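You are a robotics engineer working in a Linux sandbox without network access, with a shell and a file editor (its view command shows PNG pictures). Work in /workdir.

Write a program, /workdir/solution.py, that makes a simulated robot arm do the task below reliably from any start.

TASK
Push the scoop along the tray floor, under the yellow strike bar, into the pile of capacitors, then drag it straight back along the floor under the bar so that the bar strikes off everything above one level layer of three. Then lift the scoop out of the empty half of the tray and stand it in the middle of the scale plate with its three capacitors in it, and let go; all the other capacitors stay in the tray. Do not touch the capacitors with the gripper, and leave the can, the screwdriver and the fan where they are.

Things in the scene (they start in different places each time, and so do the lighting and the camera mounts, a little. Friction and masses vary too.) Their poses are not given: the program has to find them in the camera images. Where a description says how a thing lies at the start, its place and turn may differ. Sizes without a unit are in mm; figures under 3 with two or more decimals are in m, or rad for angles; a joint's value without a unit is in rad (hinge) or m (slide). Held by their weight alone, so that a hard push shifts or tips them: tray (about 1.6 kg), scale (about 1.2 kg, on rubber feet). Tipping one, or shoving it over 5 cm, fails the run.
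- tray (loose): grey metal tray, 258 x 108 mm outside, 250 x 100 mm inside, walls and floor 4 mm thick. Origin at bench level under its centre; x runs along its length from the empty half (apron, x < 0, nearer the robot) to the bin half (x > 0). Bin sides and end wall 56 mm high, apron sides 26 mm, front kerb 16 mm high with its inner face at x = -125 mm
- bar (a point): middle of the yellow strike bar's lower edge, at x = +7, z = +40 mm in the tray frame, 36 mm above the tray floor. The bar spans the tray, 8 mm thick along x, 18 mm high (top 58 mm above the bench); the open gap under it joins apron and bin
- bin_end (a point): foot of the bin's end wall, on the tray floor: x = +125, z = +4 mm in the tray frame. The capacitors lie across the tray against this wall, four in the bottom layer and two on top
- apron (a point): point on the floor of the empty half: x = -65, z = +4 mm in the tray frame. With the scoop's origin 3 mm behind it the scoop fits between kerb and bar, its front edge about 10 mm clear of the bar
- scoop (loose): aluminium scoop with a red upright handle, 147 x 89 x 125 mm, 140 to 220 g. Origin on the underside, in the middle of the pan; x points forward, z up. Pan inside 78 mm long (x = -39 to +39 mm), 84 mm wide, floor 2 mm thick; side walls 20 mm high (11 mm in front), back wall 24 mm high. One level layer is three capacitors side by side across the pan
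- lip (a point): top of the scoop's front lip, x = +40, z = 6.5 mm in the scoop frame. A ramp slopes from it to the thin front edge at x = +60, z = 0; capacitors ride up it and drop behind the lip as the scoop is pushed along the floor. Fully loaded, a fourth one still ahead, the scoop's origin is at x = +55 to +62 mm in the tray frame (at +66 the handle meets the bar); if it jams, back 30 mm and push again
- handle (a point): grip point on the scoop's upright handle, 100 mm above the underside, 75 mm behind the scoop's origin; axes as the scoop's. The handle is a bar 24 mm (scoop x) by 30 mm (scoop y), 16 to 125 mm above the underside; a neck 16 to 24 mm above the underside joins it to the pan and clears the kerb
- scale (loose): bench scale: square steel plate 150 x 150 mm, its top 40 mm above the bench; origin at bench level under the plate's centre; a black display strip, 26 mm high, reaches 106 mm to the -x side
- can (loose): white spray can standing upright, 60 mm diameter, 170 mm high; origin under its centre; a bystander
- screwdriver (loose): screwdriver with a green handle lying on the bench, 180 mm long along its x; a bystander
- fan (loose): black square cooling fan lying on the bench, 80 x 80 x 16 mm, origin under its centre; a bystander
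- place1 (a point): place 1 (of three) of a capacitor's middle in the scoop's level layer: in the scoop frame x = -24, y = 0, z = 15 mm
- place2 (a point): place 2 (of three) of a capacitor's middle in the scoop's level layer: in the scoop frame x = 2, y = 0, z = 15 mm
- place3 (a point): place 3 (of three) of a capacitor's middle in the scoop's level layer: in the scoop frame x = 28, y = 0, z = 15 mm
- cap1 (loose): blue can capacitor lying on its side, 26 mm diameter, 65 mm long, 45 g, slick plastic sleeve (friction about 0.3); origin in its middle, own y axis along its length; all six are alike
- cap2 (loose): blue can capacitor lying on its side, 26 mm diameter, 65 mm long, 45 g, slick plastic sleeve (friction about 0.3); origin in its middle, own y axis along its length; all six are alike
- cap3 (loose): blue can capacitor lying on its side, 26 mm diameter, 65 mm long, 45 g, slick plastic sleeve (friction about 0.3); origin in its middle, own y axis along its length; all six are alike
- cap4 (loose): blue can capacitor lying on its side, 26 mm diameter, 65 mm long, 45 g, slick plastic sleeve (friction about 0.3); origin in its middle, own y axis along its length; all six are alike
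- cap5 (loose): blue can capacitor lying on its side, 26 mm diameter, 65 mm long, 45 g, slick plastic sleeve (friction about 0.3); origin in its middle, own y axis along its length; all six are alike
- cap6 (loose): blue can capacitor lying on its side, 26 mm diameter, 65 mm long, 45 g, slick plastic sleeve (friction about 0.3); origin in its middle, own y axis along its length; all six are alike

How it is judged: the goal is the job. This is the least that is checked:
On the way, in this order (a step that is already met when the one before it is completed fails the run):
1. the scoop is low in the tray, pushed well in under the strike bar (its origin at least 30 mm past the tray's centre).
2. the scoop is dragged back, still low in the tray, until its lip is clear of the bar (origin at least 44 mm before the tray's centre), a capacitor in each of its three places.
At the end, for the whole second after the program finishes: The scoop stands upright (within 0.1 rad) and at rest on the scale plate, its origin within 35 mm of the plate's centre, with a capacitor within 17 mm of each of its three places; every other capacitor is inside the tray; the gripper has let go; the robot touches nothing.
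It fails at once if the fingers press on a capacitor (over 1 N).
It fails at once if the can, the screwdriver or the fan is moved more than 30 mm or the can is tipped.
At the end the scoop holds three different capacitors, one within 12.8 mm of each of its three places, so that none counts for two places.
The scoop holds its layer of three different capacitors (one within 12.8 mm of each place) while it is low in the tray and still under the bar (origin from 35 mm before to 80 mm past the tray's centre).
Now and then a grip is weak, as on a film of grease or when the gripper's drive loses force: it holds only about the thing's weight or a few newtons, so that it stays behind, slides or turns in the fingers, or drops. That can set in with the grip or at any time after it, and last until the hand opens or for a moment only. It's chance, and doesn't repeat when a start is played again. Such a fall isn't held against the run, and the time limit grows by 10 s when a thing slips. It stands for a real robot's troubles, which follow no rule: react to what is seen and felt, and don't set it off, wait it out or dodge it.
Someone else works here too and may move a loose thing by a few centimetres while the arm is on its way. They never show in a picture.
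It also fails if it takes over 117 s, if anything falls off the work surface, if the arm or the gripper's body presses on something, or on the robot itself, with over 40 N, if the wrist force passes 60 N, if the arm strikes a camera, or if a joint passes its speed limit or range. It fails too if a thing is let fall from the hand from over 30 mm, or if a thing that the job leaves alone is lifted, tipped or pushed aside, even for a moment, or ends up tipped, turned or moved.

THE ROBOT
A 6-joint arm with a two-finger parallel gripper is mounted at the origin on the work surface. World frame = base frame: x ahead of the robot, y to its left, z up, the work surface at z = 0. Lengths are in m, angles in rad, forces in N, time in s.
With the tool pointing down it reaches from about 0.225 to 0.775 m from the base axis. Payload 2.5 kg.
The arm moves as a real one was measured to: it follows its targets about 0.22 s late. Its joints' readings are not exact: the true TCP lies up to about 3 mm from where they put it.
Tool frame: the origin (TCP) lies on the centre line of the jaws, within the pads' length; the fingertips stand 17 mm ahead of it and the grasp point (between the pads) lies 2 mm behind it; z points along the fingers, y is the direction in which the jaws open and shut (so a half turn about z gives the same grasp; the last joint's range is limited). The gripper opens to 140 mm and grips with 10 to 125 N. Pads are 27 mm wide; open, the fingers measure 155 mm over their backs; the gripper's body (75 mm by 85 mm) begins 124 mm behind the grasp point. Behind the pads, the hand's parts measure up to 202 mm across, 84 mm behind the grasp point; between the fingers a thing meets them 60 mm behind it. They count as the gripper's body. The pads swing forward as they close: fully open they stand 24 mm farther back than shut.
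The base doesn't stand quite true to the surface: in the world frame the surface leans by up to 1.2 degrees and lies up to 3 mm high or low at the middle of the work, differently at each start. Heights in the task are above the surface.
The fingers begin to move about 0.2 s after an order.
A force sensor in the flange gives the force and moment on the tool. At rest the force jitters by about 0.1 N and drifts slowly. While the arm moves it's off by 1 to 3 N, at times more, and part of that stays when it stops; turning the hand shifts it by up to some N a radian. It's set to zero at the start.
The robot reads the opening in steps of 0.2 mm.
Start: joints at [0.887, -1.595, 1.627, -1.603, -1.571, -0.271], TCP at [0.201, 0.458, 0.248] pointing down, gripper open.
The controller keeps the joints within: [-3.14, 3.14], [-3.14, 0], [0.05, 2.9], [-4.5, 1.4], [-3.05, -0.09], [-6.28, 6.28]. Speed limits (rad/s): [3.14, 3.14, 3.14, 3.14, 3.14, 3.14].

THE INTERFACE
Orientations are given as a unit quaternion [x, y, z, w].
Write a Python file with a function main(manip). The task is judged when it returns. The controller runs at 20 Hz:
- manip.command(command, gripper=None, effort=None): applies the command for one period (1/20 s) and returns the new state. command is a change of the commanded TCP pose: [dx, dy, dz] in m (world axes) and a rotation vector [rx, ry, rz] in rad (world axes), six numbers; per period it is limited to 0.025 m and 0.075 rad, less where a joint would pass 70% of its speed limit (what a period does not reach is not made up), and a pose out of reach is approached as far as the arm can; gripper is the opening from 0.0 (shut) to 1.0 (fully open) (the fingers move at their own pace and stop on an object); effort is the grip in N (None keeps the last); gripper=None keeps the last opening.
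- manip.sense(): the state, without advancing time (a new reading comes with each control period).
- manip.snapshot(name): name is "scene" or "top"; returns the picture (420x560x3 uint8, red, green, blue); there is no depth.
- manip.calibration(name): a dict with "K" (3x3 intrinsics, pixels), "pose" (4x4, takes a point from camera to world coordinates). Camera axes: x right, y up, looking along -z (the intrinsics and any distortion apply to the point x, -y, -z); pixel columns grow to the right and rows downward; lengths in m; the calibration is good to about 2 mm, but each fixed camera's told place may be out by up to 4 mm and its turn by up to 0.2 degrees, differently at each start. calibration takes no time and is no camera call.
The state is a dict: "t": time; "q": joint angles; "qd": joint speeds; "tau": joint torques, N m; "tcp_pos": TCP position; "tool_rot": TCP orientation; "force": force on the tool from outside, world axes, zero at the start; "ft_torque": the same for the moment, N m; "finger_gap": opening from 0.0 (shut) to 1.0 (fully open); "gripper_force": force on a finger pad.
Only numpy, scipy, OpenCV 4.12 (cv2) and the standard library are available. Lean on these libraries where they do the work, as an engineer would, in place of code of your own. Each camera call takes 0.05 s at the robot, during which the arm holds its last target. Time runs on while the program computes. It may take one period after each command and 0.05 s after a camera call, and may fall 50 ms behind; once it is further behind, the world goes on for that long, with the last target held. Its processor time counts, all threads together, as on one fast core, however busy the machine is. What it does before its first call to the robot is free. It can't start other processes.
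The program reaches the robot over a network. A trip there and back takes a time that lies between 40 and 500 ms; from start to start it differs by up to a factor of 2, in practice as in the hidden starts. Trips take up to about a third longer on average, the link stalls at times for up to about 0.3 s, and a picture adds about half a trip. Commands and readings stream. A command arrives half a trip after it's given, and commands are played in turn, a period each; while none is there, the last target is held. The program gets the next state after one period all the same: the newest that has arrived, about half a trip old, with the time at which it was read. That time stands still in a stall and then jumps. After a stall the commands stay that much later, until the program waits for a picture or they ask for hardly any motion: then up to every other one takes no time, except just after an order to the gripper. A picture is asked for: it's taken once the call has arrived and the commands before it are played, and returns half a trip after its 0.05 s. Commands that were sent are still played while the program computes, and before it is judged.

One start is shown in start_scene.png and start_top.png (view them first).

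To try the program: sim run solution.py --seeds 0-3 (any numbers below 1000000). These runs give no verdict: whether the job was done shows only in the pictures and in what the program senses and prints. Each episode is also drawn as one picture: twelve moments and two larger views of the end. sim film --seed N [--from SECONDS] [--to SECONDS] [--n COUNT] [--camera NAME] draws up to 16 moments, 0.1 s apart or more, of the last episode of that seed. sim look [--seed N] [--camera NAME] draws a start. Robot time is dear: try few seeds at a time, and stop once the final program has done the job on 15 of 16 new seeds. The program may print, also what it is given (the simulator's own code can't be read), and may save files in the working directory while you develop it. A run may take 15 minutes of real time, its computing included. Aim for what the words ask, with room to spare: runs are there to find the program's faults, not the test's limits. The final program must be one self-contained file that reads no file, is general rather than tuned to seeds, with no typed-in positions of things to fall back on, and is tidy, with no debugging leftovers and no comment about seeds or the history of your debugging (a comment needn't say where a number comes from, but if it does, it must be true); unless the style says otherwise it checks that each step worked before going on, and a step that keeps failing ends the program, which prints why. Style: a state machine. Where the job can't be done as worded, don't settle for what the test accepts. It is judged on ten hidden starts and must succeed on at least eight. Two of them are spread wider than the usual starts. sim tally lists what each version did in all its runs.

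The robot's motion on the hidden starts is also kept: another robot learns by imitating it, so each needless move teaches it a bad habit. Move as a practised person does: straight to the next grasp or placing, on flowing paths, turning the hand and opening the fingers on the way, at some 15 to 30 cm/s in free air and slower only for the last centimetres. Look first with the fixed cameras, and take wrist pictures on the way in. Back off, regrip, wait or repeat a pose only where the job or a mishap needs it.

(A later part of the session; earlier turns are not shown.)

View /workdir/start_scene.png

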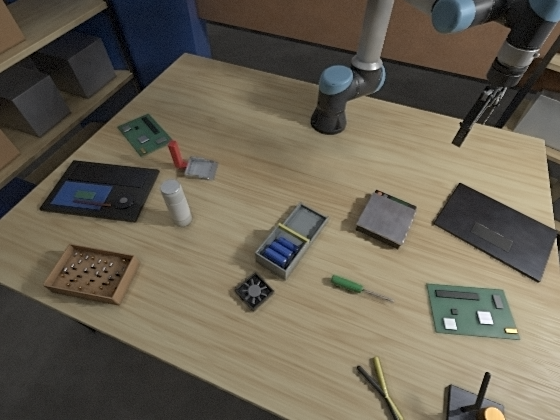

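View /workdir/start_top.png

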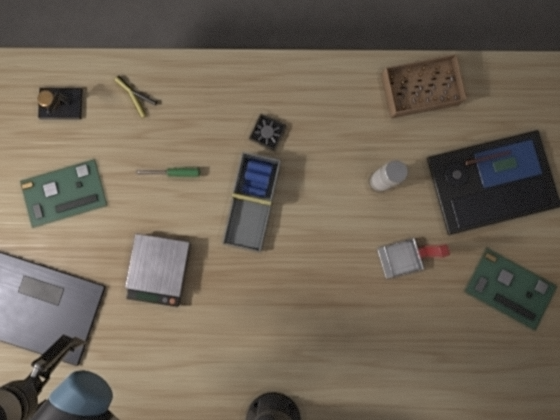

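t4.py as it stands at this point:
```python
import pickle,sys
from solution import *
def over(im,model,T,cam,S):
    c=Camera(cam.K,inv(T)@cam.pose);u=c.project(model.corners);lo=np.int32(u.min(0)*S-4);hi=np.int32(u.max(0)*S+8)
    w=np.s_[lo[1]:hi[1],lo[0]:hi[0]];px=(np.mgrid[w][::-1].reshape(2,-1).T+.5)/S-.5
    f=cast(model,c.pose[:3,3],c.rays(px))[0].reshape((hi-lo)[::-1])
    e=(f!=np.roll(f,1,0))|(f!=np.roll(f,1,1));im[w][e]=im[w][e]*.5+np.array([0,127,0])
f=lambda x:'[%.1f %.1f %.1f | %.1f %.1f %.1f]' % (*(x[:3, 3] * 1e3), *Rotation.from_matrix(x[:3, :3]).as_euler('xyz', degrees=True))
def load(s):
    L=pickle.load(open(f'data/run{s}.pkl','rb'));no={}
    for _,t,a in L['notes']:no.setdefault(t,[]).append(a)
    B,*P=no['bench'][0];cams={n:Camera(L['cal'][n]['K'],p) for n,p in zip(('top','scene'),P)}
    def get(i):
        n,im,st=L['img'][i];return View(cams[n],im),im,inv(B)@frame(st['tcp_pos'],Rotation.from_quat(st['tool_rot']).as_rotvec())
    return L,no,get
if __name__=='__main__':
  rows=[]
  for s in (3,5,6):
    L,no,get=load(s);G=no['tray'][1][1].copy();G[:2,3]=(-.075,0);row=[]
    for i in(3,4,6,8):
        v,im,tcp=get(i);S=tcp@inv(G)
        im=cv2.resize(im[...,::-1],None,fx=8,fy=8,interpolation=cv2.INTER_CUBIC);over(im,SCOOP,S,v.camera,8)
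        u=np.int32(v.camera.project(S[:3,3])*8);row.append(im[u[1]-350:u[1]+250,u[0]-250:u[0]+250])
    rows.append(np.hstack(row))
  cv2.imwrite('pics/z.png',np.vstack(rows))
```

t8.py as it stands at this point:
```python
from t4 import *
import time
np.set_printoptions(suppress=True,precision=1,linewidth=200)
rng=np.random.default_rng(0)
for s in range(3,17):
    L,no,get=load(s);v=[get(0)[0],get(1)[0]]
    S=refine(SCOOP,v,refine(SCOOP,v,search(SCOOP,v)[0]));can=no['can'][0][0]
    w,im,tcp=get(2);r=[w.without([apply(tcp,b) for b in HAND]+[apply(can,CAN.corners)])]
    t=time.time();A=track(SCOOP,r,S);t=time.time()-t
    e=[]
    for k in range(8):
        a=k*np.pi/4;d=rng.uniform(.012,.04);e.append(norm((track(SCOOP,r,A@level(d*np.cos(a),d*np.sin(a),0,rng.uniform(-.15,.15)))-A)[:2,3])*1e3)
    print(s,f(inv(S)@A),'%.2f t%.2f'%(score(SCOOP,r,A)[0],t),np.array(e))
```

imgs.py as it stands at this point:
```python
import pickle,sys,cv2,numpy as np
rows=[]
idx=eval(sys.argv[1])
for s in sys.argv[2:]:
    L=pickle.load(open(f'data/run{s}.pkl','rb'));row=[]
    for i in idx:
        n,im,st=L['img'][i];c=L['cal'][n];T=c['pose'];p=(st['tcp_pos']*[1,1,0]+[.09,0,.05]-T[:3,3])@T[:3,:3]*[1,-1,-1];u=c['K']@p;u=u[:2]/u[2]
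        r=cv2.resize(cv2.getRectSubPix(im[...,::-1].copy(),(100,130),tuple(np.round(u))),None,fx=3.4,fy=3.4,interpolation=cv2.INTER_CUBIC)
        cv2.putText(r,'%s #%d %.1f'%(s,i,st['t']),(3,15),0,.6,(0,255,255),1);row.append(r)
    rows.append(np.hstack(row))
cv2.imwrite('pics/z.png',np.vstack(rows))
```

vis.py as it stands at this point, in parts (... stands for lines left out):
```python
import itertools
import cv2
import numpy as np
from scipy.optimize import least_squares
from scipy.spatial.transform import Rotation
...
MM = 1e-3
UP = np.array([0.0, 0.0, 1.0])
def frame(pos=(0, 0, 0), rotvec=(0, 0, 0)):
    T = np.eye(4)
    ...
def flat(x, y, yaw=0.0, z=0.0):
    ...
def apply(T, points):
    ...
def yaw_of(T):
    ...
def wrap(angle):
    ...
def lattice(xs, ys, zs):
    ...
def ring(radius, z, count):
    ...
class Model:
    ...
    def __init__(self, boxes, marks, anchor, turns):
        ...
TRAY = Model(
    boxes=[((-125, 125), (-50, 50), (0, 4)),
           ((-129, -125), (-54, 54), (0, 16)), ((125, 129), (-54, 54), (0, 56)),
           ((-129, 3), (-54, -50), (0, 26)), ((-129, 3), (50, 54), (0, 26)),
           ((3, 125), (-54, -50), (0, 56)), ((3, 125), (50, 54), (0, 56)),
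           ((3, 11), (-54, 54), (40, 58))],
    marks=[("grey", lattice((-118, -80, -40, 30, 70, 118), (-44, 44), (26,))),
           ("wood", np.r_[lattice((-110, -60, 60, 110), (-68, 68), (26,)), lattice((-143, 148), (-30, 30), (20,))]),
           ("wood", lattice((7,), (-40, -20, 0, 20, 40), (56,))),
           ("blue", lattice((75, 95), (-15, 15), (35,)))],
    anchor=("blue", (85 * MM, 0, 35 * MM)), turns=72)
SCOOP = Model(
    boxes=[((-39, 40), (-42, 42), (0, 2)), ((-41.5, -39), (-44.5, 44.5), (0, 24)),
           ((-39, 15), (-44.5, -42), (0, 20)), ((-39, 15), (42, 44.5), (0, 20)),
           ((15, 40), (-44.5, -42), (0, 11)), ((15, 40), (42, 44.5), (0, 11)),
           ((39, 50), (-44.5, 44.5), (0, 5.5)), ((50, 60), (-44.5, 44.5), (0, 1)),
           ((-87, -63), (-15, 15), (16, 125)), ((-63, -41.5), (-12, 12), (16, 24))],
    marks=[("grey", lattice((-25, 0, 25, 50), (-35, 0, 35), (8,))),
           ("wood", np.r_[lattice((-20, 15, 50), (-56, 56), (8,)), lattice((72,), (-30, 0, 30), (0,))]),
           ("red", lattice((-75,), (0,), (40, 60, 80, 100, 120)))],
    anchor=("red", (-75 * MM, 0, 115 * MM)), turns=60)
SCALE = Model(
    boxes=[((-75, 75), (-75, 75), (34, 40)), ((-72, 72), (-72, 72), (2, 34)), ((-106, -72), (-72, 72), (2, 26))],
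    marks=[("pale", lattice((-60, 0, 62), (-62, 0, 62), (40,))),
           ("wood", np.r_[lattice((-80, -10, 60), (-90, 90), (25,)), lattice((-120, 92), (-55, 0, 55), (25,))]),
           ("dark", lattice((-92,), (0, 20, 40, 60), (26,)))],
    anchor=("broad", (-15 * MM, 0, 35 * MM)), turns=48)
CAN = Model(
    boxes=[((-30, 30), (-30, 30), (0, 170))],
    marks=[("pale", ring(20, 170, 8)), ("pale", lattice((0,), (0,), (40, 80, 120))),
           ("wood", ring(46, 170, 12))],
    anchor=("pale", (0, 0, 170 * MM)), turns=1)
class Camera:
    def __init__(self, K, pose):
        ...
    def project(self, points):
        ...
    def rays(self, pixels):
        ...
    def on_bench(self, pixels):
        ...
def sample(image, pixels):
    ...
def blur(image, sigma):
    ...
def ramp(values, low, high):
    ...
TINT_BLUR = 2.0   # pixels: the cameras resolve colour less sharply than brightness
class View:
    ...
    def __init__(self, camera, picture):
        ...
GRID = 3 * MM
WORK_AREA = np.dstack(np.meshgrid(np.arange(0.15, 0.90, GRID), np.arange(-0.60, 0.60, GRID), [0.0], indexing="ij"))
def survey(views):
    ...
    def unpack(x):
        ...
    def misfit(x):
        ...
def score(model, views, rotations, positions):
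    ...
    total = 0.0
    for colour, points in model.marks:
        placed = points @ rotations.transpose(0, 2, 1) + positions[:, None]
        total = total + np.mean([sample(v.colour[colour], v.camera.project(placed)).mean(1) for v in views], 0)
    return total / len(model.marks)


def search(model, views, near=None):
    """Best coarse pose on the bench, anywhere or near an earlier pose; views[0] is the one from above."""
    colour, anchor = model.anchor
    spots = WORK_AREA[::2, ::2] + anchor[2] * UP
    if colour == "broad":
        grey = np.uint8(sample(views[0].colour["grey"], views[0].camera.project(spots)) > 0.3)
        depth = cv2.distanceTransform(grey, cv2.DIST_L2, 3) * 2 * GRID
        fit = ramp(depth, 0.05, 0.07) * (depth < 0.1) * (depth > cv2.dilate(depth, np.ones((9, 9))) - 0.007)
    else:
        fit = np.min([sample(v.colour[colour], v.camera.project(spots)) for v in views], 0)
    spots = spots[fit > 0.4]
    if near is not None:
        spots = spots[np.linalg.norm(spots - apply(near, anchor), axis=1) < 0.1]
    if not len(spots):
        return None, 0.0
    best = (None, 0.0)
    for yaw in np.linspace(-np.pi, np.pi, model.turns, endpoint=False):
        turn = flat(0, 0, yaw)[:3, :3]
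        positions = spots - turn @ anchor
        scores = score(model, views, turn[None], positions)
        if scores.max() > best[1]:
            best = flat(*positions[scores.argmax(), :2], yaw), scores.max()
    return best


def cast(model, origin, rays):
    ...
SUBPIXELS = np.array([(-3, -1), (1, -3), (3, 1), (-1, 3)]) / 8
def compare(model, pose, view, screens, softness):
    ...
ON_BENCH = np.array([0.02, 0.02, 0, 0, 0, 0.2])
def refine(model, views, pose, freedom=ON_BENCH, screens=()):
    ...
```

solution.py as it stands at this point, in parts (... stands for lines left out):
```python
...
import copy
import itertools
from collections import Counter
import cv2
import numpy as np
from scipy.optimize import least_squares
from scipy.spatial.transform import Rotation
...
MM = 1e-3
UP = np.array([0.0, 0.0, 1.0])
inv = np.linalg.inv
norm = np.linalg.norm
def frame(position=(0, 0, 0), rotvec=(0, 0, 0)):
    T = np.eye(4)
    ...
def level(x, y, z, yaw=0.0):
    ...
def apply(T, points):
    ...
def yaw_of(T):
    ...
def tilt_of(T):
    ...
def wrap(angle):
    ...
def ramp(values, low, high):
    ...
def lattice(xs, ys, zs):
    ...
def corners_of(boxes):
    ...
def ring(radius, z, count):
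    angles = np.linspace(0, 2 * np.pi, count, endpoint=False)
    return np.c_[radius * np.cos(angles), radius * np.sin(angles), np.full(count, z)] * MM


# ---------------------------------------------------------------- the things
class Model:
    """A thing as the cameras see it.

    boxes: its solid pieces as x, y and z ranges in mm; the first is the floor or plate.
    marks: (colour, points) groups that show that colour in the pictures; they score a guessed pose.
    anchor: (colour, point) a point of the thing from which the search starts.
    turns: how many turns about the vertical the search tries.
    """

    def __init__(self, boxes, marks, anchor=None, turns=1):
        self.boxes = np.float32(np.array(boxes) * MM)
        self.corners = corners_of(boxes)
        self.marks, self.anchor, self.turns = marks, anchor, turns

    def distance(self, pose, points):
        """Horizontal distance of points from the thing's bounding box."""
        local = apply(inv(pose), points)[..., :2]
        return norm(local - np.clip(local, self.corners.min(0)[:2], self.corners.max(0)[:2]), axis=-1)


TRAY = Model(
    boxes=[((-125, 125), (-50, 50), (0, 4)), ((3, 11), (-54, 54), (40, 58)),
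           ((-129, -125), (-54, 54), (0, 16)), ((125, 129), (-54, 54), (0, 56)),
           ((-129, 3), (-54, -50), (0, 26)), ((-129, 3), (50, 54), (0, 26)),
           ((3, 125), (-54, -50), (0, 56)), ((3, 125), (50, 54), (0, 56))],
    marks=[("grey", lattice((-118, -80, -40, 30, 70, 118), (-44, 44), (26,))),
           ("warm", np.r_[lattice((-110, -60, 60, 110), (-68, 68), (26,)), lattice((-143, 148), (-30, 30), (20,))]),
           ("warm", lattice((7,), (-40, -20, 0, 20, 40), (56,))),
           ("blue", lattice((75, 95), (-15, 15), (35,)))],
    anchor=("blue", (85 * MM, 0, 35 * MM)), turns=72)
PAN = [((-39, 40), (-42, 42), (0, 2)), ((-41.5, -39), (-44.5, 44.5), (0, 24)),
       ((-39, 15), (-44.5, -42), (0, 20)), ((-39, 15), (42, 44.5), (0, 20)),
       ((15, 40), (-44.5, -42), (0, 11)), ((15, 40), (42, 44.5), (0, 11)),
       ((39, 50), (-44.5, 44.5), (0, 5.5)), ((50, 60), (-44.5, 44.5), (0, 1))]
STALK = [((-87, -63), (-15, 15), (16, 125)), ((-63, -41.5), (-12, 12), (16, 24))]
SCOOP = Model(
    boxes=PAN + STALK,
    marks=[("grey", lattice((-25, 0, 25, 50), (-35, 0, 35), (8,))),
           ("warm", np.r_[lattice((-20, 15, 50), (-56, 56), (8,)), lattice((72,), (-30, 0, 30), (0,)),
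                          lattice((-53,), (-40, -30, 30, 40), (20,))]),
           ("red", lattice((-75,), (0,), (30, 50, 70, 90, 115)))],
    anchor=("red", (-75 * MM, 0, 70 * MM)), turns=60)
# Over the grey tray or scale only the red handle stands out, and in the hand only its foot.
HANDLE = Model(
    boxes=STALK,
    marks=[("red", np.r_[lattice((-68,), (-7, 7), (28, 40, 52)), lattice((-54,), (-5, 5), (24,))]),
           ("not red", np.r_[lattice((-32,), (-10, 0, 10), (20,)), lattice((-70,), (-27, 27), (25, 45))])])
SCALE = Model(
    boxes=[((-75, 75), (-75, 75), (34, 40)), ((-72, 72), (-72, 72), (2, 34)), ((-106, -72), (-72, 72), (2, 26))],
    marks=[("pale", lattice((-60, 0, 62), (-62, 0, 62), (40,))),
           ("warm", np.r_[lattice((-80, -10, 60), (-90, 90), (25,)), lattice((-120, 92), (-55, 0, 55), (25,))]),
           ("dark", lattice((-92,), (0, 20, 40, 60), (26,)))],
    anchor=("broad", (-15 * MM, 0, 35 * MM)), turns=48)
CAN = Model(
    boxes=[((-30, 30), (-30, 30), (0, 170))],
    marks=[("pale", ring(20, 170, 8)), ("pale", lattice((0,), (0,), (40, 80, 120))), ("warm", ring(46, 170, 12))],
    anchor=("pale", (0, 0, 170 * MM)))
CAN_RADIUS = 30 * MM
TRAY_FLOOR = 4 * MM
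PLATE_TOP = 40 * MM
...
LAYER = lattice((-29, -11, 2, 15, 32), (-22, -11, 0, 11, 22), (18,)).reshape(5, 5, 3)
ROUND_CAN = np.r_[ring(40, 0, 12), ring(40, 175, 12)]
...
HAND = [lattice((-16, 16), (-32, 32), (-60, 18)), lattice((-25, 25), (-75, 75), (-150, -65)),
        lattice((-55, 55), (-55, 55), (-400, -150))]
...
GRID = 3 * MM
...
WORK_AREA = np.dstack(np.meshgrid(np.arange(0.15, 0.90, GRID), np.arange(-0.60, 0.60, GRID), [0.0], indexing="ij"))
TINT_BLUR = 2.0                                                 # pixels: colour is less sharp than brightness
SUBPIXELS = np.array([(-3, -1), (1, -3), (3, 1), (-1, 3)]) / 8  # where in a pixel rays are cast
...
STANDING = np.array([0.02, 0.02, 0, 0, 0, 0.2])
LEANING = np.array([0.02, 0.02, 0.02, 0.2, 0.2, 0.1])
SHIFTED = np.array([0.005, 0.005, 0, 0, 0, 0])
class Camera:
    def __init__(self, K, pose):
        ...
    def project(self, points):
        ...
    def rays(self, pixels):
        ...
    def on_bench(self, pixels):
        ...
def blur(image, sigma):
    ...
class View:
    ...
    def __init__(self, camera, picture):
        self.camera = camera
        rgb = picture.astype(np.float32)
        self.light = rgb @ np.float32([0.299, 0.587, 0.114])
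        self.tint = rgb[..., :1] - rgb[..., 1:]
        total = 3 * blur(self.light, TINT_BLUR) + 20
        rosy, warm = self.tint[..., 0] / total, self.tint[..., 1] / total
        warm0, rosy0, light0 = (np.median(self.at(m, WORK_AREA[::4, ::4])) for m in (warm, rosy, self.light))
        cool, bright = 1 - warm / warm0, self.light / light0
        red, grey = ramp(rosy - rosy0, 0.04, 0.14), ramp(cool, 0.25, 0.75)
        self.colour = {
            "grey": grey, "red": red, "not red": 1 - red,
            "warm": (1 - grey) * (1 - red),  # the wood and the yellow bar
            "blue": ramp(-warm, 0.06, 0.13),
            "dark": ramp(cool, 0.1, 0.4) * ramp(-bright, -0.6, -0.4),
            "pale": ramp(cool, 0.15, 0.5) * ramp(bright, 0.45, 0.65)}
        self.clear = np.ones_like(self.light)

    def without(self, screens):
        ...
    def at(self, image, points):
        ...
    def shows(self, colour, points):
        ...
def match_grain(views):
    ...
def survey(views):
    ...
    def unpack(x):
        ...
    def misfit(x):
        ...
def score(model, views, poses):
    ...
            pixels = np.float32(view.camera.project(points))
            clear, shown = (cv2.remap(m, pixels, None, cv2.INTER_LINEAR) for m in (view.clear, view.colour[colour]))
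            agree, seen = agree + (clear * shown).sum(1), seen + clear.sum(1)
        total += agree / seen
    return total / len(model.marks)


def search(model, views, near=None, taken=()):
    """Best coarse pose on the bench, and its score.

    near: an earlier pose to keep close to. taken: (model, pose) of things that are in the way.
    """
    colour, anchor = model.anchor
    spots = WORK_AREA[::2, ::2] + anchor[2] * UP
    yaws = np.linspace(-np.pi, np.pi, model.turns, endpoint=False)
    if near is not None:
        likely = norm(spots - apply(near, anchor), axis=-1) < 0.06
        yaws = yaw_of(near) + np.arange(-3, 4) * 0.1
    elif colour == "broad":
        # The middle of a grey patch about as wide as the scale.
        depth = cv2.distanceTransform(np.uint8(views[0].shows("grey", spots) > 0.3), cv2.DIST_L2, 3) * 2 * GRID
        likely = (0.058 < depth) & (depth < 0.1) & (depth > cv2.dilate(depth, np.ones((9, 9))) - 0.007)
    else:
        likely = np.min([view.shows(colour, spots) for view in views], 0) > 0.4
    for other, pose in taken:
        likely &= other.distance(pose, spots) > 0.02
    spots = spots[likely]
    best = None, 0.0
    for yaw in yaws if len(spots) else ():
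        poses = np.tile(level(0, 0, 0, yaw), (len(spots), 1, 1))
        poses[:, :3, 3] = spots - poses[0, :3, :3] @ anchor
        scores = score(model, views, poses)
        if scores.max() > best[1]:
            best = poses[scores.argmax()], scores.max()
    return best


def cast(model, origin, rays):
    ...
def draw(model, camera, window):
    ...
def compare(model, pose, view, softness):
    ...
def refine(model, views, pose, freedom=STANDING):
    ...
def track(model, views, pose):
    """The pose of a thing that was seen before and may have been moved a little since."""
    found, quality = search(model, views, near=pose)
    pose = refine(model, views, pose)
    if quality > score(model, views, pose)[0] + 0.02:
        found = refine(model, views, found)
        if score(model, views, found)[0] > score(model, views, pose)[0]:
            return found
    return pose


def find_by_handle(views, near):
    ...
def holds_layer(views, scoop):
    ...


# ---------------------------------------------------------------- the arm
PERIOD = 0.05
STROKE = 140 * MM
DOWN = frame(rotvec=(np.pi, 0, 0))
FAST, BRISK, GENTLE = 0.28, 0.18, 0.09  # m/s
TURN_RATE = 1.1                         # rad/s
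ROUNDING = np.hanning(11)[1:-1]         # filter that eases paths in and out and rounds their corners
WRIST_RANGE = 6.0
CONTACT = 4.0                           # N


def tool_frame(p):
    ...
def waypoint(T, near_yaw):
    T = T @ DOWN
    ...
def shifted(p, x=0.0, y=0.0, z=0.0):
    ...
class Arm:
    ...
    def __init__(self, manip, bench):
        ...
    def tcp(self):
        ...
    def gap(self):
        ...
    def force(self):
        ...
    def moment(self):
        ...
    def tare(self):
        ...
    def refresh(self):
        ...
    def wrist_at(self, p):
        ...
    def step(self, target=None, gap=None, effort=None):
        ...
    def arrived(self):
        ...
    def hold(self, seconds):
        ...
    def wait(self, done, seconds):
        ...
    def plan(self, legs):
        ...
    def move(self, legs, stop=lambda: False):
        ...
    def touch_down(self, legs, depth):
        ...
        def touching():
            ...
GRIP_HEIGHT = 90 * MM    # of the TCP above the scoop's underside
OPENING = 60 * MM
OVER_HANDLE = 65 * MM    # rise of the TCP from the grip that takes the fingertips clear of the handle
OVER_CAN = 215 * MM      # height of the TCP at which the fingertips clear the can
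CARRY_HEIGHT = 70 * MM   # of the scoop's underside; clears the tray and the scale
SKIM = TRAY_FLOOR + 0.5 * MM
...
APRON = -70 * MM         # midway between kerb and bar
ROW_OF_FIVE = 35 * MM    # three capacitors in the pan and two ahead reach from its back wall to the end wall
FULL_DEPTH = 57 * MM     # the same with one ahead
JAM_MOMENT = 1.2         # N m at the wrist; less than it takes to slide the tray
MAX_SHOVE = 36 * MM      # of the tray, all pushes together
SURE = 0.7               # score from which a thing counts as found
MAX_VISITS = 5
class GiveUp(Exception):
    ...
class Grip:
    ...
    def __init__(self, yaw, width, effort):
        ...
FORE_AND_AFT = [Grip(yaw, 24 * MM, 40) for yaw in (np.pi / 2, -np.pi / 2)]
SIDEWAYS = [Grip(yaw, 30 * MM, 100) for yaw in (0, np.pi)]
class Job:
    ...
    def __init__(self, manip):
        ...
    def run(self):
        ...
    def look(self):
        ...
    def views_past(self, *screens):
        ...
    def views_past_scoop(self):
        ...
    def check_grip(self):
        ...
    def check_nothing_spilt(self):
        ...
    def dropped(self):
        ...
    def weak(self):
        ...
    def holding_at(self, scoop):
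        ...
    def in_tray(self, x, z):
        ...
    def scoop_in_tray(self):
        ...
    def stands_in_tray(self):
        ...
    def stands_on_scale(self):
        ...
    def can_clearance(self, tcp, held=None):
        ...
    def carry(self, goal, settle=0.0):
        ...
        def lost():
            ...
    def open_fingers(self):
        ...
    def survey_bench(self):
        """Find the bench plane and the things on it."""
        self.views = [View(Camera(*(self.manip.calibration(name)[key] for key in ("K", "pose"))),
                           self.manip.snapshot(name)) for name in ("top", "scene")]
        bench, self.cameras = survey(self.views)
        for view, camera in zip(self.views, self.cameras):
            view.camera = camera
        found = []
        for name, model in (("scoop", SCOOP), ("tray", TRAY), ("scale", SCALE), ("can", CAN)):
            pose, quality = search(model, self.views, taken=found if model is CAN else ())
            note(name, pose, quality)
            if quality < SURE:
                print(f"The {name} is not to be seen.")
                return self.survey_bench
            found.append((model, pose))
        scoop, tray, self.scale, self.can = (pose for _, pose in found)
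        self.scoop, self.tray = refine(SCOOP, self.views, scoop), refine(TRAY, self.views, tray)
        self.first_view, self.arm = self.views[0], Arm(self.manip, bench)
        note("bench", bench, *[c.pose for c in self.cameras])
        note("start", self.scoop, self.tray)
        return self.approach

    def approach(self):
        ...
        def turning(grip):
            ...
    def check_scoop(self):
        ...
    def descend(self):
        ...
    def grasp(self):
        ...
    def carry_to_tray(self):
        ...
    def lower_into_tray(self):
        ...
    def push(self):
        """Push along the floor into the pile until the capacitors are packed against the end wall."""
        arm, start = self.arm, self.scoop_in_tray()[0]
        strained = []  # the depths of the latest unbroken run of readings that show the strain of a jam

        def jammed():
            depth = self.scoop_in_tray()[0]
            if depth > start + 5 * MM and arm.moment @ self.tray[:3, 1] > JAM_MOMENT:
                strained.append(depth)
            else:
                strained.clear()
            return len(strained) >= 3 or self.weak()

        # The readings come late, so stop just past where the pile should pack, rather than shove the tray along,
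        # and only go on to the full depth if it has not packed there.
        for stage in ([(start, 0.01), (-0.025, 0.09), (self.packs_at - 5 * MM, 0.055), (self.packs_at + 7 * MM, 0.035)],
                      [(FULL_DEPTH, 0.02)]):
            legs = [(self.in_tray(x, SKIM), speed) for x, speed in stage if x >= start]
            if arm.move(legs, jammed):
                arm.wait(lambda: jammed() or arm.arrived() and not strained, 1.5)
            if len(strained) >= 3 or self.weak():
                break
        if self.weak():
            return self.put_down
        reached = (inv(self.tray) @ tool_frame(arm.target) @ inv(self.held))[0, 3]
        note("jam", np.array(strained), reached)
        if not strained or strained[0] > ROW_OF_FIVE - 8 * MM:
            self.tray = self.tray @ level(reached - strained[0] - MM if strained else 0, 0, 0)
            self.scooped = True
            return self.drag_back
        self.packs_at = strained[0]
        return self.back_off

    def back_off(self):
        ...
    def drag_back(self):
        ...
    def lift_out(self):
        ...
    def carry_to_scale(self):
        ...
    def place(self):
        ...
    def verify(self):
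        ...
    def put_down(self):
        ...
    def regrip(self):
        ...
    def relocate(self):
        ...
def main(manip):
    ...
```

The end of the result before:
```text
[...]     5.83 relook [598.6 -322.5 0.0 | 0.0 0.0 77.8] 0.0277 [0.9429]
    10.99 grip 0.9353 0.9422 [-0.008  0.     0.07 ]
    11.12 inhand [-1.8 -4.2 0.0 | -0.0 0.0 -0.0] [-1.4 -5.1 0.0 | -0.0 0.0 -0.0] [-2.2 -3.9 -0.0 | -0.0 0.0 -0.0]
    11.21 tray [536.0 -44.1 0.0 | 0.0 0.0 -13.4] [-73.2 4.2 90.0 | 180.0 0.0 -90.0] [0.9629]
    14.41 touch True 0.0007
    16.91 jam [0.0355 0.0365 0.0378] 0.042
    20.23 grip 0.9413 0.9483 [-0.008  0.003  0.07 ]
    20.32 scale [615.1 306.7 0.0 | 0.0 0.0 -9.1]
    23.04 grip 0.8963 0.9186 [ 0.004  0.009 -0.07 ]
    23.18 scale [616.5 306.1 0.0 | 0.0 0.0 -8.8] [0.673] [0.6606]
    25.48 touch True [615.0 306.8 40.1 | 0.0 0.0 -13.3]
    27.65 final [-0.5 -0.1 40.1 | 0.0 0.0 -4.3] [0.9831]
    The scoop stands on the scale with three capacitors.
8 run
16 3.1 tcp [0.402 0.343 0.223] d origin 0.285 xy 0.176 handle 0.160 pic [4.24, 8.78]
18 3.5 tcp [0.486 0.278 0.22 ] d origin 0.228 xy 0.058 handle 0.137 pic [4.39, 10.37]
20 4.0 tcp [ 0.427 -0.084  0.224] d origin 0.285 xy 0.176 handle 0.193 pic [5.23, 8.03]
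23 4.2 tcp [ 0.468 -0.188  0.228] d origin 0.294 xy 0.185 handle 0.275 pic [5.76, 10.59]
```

```bash
cd /workdir; python3 - <<'E'
s=open('solution.py').read()
def rep(a,b):
    global s
    assert a in s,a
    s=s.replace(a,b)
rep('''marks=[("grey", lattice((-25, 0, 25, 50), (-35, 0, 35), (8,))),
           ("warm", np.r_[lattice((-20, 15, 50), (-56, 56), (8,)), lattice((72,), (-30, 0, 30), (0,)),
                          lattice(''','''marks=[("not warm", lattice((-30, 0, 25, 50), (-35, 0, 35), (8,))),
           ("not grey", np.r_[lattice((-20, 15, 50), (-56, 56), (8,)), lattice((72,), (-30, 0, 30), (0,)),
                              lattice(''')
rep('''            "grey": grey, "red": red, "not red": 1 - red,
''','''            "grey": grey, "red": red,
''')
rep("        self.clear = np.ones_like",'''        self.colour.update({f"not {name}": 1 - self.colour[name] for name in ("grey", "red", "warm")})
        self.clear = np.ones_like''')
rep("0.04, 0.14)","0.03, 0.11)")
rep('''        # The middle of a grey patch about as wide as the scale.''','''        # Places well inside a grey patch.''')
rep("likely = (0.058 < depth) & (depth < 0.1) & (depth > cv2.dilate(depth, np.ones((9, 9))) - 0.007)","likely = (depth > 0.055) & (depth > cv2.dilate(depth, np.ones((3, 3))) - 0.004)")
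rep("TURN_RATE = 1.1 ","TURN_RATE = 1.25")
rep("self.packs_at + 7 * MM","self.packs_at + 6 * MM")
open('solution.py','w').write(s)
E
cat > t9.py <<'E'
from t4 import *
import time
np.set_printoptions(suppress=True,precision=2,linewidth=200)
ims=[]
for s in range(3,24):
    L,no,get=load(s);v=[get(0)[0],get(1)[0]];found=[];o=''
    for n,m in (('scoop',SCOOP),('tray',TRAY),('scale',SCALE),('can',CAN)):
        t=time.time();p,q=search(m,v,taken=found if m is CAN else ());t=time.time()-t
        big=Model([((-130,130),(-90,90),(0,1))],[]) if m is not CAN else m
        p2,q2=search(m,v,taken=(found if m is CAN else [])+[(big,p)]);found.append((m,p))
        o+=' | %s %.2f/%.2f d%.0f t%.2f'%(n,q,q2,norm((p-no[n][0][0])[:2,3])*1e3,t)
    w,im,tcp=get(2);r=[w.without([apply(tcp,b) for b in HAND]+[apply(p,ROUND_CAN)])];S=refine(SCOOP,v,found[0][1]);A=track(SCOOP,r,S)
    print(s,o,'relook %.2f'%score(SCOOP,r,A)[0],(inv(S)@A)[:2,3]*1e3)
    if s in(19,20,22,23):
        im=cv2.resize(im[...,::-1],None,fx=3,fy=3,interpolation=cv2.INTER_CUBIC);over(im,SCOOP,A,w.camera,3);over(im,CAN,p,w.camera,3);ims.append(im[300:1000,400:1400])
cv2.imwrite('pics/z.png',np.vstack([np.hstack(ims[:2]),np.hstack(ims[2:])]))
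E
OMP_NUM_THREADS=1 python3 t9.py
```

View /workdir/pics/z.png

```text
3  | scoop 0.97/0.00 d0 t0.01 | tray 0.97/0.63 d0 t0.05 | scale 0.98/0.63 d8 t0.01 | can 0.91/0.75 d0 t0.01 relook 0.92 [ -5.03 -23.18]
4  | scoop 0.98/0.00 d4 t0.02 | tray 0.97/0.62 d0 t0.05 | scale 0.96/0.63 d6 t0.02 | can 0.95/0.73 d0 t0.01 relook 0.98 [ 0.11 -0.44]
5  | scoop 1.00/0.00 d0 t0.01 | tray 0.99/0.65 d0 t0.06 | scale 0.98/0.60 d8 t0.01 | can 0.91/0.74 d0 t0.01 relook 0.99 [-2.14 -1.2 ]
6  | scoop 0.96/0.00 d6 t0.01 | tray 0.98/0.61 d0 t0.05 | scale 0.84/0.59 d0 t0.01 | can 0.88/0.77 d0 t0.01 relook 0.94 [-2.56  0.23]
7  | scoop 0.98/0.00 d0 t0.01 | tray 0.97/0.63 d0 t0.05 | scale 0.85/0.63 d0 t0.02 | can 0.93/0.73 d0 t0.01 relook 0.94 [-2.27  0.25]
8  | scoop 0.96/0.00 d6 t0.01 | tray 0.97/0.62 d0 t0.05 | scale 0.81/0.65 d0 t0.01 | can 0.81/0.73 d0 t0.01 relook 0.93 [-9.54 -5.81]
9  | scoop 0.99/0.00 d0 t0.01 | tray 0.99/0.62 d0 t0.05 | scale 0.96/0.60 d8 t0.01 | can 0.95/0.70 d0 t0.01 relook 0.97 [-9.   20.33]
10  | scoop 0.95/0.00 d0 t0.01 | tray 0.96/0.63 d0 t0.05 | scale 0.95/0.62 d0 t0.01 | can 0.81/0.76 d0 t0.01 relook 0.94 [-2.16 -3.11]
11  | scoop 0.95/0.00 d0 t0.01 | tray 0.99/0.63 d0 t0.06 | scale 1.00/0.60 d0 t0.01 | can 0.90/0.75 d0 t0.01 relook 0.99 [-0.13 -0.73]
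12  | scoop 0.98/0.00 d0 t0.01 | tray 0.98/0.62 d0 t0.05 | scale 0.99/0.61 d0 t0.02 | can 0.95/0.70 d0 t0.01 relook 0.94 [ 0.46 -0.59]
13  | scoop 0.98/0.00 d0 t0.01 | tray 0.99/0.61 d0 t0.05 | scale 0.91/0.58 d0 t0.01 | can 0.96/0.74 d0 t0.01 relook 0.97 [ 28.8 -12.8]
14  | scoop 0.97/0.00 d0 t0.01 | tray 0.99/0.62 d0 t0.06 | scale 0.96/0.60 d0 t0.01 | can 0.95/0.73 d0 t0.01 relook 0.94 [2.78 1.65]
15  | scoop 0.96/0.00 d8 t0.01 | tray 0.98/0.62 d0 t0.05 | scale 0.92/0.59 d0 t0.01 | can 0.97/0.74 d0 t0.01 relook 0.91 [0.27 0.8 ]
16  | scoop 1.00/0.00 d1 t0.01 | tray 0.99/0.62 d0 t0.05 | scale 0.87/0.59 d6 t0.01 | can 0.95/0.72 d0 t0.00 relook 0.99 [17.7   8.89]
17  | scoop 0.98/0.00 d0 t0.01 | tray 0.98/0.62 d0 t0.05 | scale 0.94/0.61 d0 t0.01 | can 0.88/0.77 d0 t0.01 relook 0.97 [-0.06 -0.04]
18  | scoop 0.96/0.00 d3 t0.01 | tray 0.97/0.62 d0 t0.05 | scale 0.87/0.62 d11 t0.01 | can 0.95/0.74 d0 t0.01 relook 0.91 [-32.62  -5.11]
19  | scoop 0.98/0.00 d0 t0.01 | tray 0.96/0.62 d0 t0.05 | scale 0.86/0.63 d0 t0.01 | can 0.84/0.73 d0 t0.00 relook 0.94 [-1.25  3.51]
20  | scoop 0.93/0.00 d0 t0.01 | tray 0.98/0.60 d0 t0.05 | scale 0.95/0.63 d0 t0.01 | can 0.95/0.76 d8 t0.01 relook 0.78 [ 13.62 -12.58]
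21  | scoop 0.96/0.00 d6 t0.01 | tray 0.98/0.63 d0 t0.05 | scale 0.86/0.60 d4 t0.01 | can 0.88/0.76 d0 t0.01 relook 0.91 [-0.22  0.95]
22  | scoop 0.93/0.00 d2 t0.01 | tray 0.97/0.62 d0 t0.05 | scale 0.95/0.62 d8 t0.01 | can 0.86/0.77 d0 t0.01 relook 0.89 [-0.13 -0.3 ]
23  | scoop 1.00/0.00 d0 t0.01 | tray 0.97/0.62 d0 t0.05 | scale 0.88/0.58 d0 t0.01 | can 0.78/0.74 d0 t0.00 relook 0.94 [ 21.07 -17.99]
```

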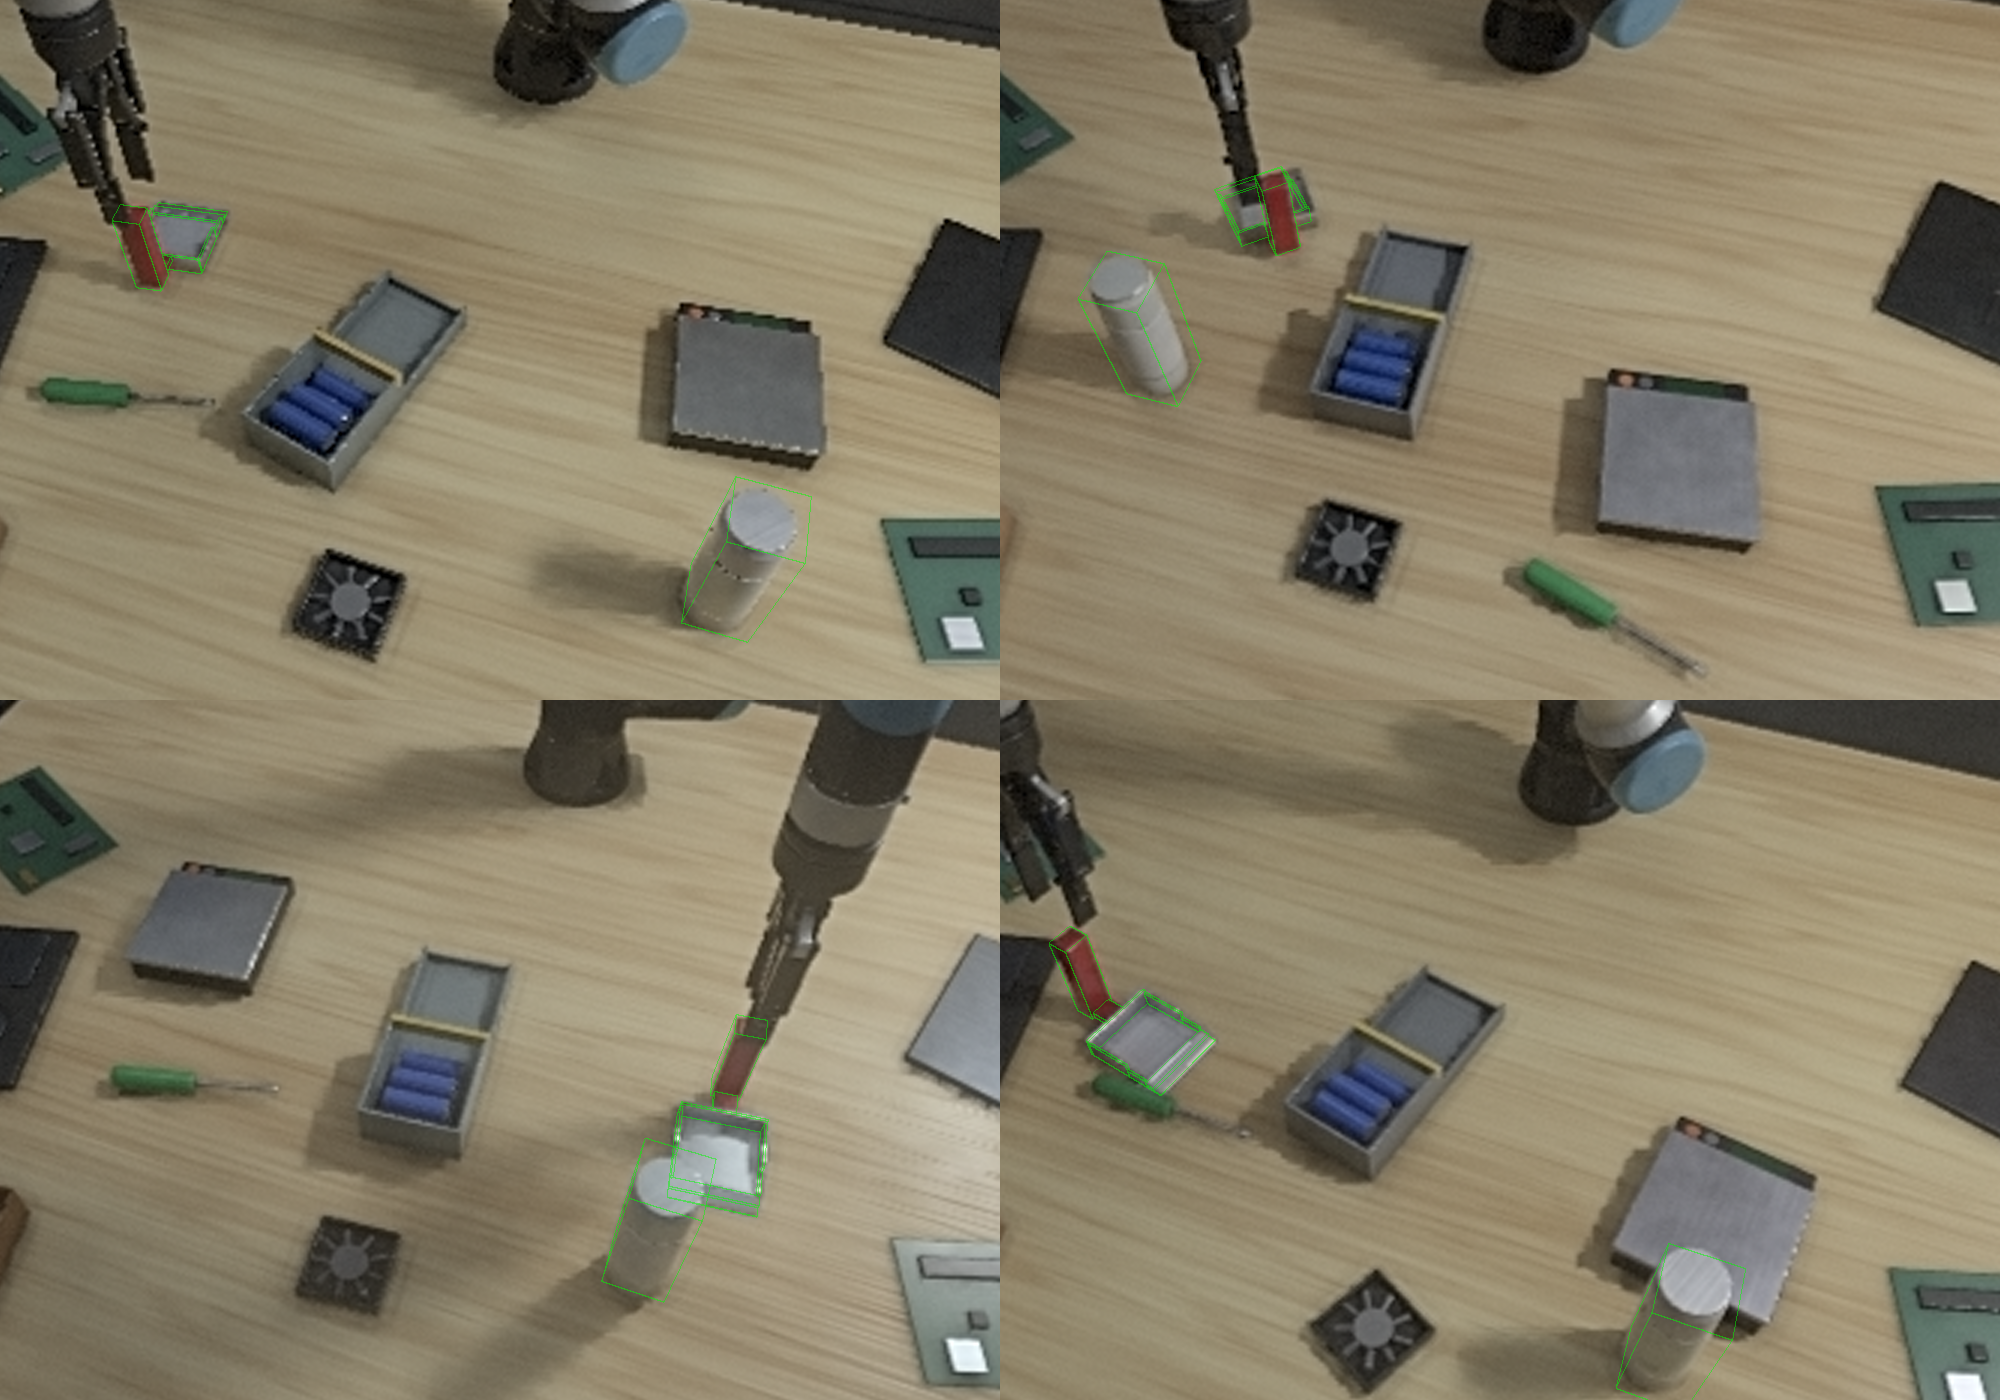

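```bash
cd /workdir; python3 - <<'E'
s=open('solution.py').read()
def rep(a,b):
    global s
    assert a in s,a
    s=s.replace(a,b)
rep('''def search(model, views, near=None, taken=()):
    """Best coarse pose on the bench, and its score.

    near: an earlier pose to keep close to. taken: (model, pose) of things that are in the way.
    """''','''def search(model, views, near=None):
    """Best coarse pose on the bench and its score: anywhere, or near an earlier pose and by preference turned alike."""''')
rep('''    for other, pose in taken:
        likely &= other.distance(pose, spots) > 0.02
''','')
rep("        scores = score(model, views, poses)\n        if scores.max() > best","        scores = score(model, views, poses) - (0 if near is None else 0.2 * abs(yaw - yaw_of(near)))\n        if scores.max() > best")
rep('''("warm", ring(46, 170, 12))],''','''
           ("warm", ring(46, 170, 12)), ("warm", ring(55, 0, 12))],''');rep("(40, 80, 120))), \n","(40, 80, 120))),\n")
rep("            pose, quality = search(model, self.views, taken=found if model is CAN else ())\n","""            # Parts of the other grey things would pass for the can.
            others = [apply(pose, other.corners) for other, pose in found if model is CAN]
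            pose, quality = search(model, [view.without(others) for view in self.views])
""")
rep("    if quality > score(model, views, pose)[0] + 0.02:","    if quality > score(model, views, pose)[0] - 0.02 and norm((found - pose)[:2, 3]) > 8 * MM:")
open('solution.py','w').write(s)
s=open('t9.py').read()
s=s.replace("p,q=search(m,v,taken=found if m is CAN else ())","u=[x.without([apply(b,a.corners) for a,b in found if m is CAN]) for x in v];p,q=search(m,u)")
s=s.replace("search(m,v,taken=(found if m is CAN else [])+[(big,p)])","search(m,[x.without([apply(p,m.corners*1.3)]) for x in u])")
open('t9.py','w').write(s)
E
OMP_NUM_THREADS=1 python3 t9.py | cut -d'|' -f1,5;OMP_NUM_THREADS=1 python3 t8.py
```

```text
3  | can 0.90/0.83 d0 t0.00 relook 0.92 [ -5.03 -23.18]
4  | can 0.92/0.84 d6 t0.00 relook 0.98 [ 0.11 -0.44]
5  | can 0.89/0.85 d0 t0.00 relook 0.99 [-2.14 -1.2 ]
6  | can 0.88/0.79 d0 t0.00 relook 0.94 [-2.56  0.23]
7  | can 0.90/0.85 d0 t0.00 relook 0.94 [-2.27  0.25]
8  | can 0.87/0.84 d6 t0.00 relook 0.93 [-9.54 -5.81]
9  | can 0.93/0.78 d0 t0.00 relook 0.97 [-9.   20.33]
10  | can 0.98/0.87 d510 t0.00 relook 0.90 [-1.6  -0.08]
11  | can 0.93/0.75 d0 t0.00 relook 0.99 [-0.13 -0.73]
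12  | can 0.92/0.84 d0 t0.00 relook 0.94 [ 0.48 -0.55]
13  | can 0.93/0.86 d6 t0.00 relook 0.97 [ 28.8 -12.8]
14  | can 0.91/0.81 d0 t0.00 relook 0.94 [2.78 1.65]
15  | can 0.93/0.84 d0 t0.00 relook 0.91 [0.31 0.83]
16  | can 0.92/0.78 d6 t0.00 relook 0.99 [17.7  8.9]
17  | can 0.89/0.85 d0 t0.00 relook 0.97 [-0.06 -0.04]
18  | can 0.92/0.75 d0 t0.00 relook 0.91 [-32.62  -5.11]
19  | can 0.86/0.81 d0 t0.00 relook 0.94 [-1.25  3.51]
20  | can 0.92/0.92 d486 t0.00 relook 0.75 [ 13.17 -10.77]
21  | can 0.89/0.84 d0 t0.00 relook 0.91 [-0.22  0.95]
22  | can 0.90/0.86 d0 t0.01 relook 0.89 [-0.13 -0.3 ]
23  | can 0.86/0.75 d0 t0.00 relook 0.94 [ 21.07 -17.99]
3 [-5.1 -23.2 0.0 | 0.0 0.0 0.8] 0.92 t0.11 [0.  0.  0.2 0.1 4.5 3.9 5.6 0. ]
4 [0.2 -0.4 0.0 | 0.0 0.0 0.4] 0.98 t0.04 [4.9 0.1 0.  0.1 0.  0.9 0.1 0. ]
5 [-2.1 -1.2 0.0 | 0.0 0.0 -0.3] 0.99 t0.03 [0.1 0.1 0.1 0.1 0.1 0.1 0.1 0.1]
6 [-2.5 0.3 0.0 | 0.0 0.0 -0.6] 0.94 t0.02 [0.  0.1 0.  0.2 0.1 0.1 0.1 0. ]
7 [-2.3 0.3 0.0 | 0.0 0.0 -0.2] 0.94 t0.04 [0.1 0.1 0.  0.1 0.1 0.1 0.1 0.1]
8 [-9.5 -5.9 0.0 | 0.0 0.0 0.2] 0.93 t0.04 [0.7 1.4 0.  0.2 0.  0.3 0.2 0.3]
9 [-9.0 20.3 0.0 | 0.0 0.0 0.1] 0.97 t0.05 [0.  0.  0.  0.  0.  0.1 0.  0. ]
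10 [-2.2 -1.5 0.0 | 0.0 0.0 -1.3] 0.94 t0.04 [ 0.2  0.2  0.1 10.6  0.1  0.1  0.2  0.1]
11 [-0.0 -0.3 0.0 | 0.0 0.0 1.1] 0.99 t0.03 [0.1 0.3 0.  0.1 0.  0.  5.2 0.1]
12 [0.4 -0.4 0.0 | 0.0 0.0 -0.9] 0.94 t0.03 [0.3 0.3 0.3 0.4 0.  0.2 0.2 0.2]
13 [28.9 -12.8 0.0 | 0.0 0.0 -1.2] 0.97 t0.05 [0.6 0.6 0.6 0.4 1.3 0.1 0.4 0.6]
14 [3.0 1.6 0.0 | 0.0 0.0 1.4] 0.94 t0.02 [0.1 0.1 0.1 0.1 0.1 0.1 0.2 0.1]
15 [0.3 0.8 0.0 | 0.0 0.0 -1.5] 0.91 t0.02 [0.1 0.1 0.  0.1 1.3 0.4 0.1 0.1]
16 [17.7 9.0 0.0 | 0.0 0.0 0.1] 0.99 t0.07 [0.2 0.  0.  0.1 0.7 0.3 0.  0.3]
```

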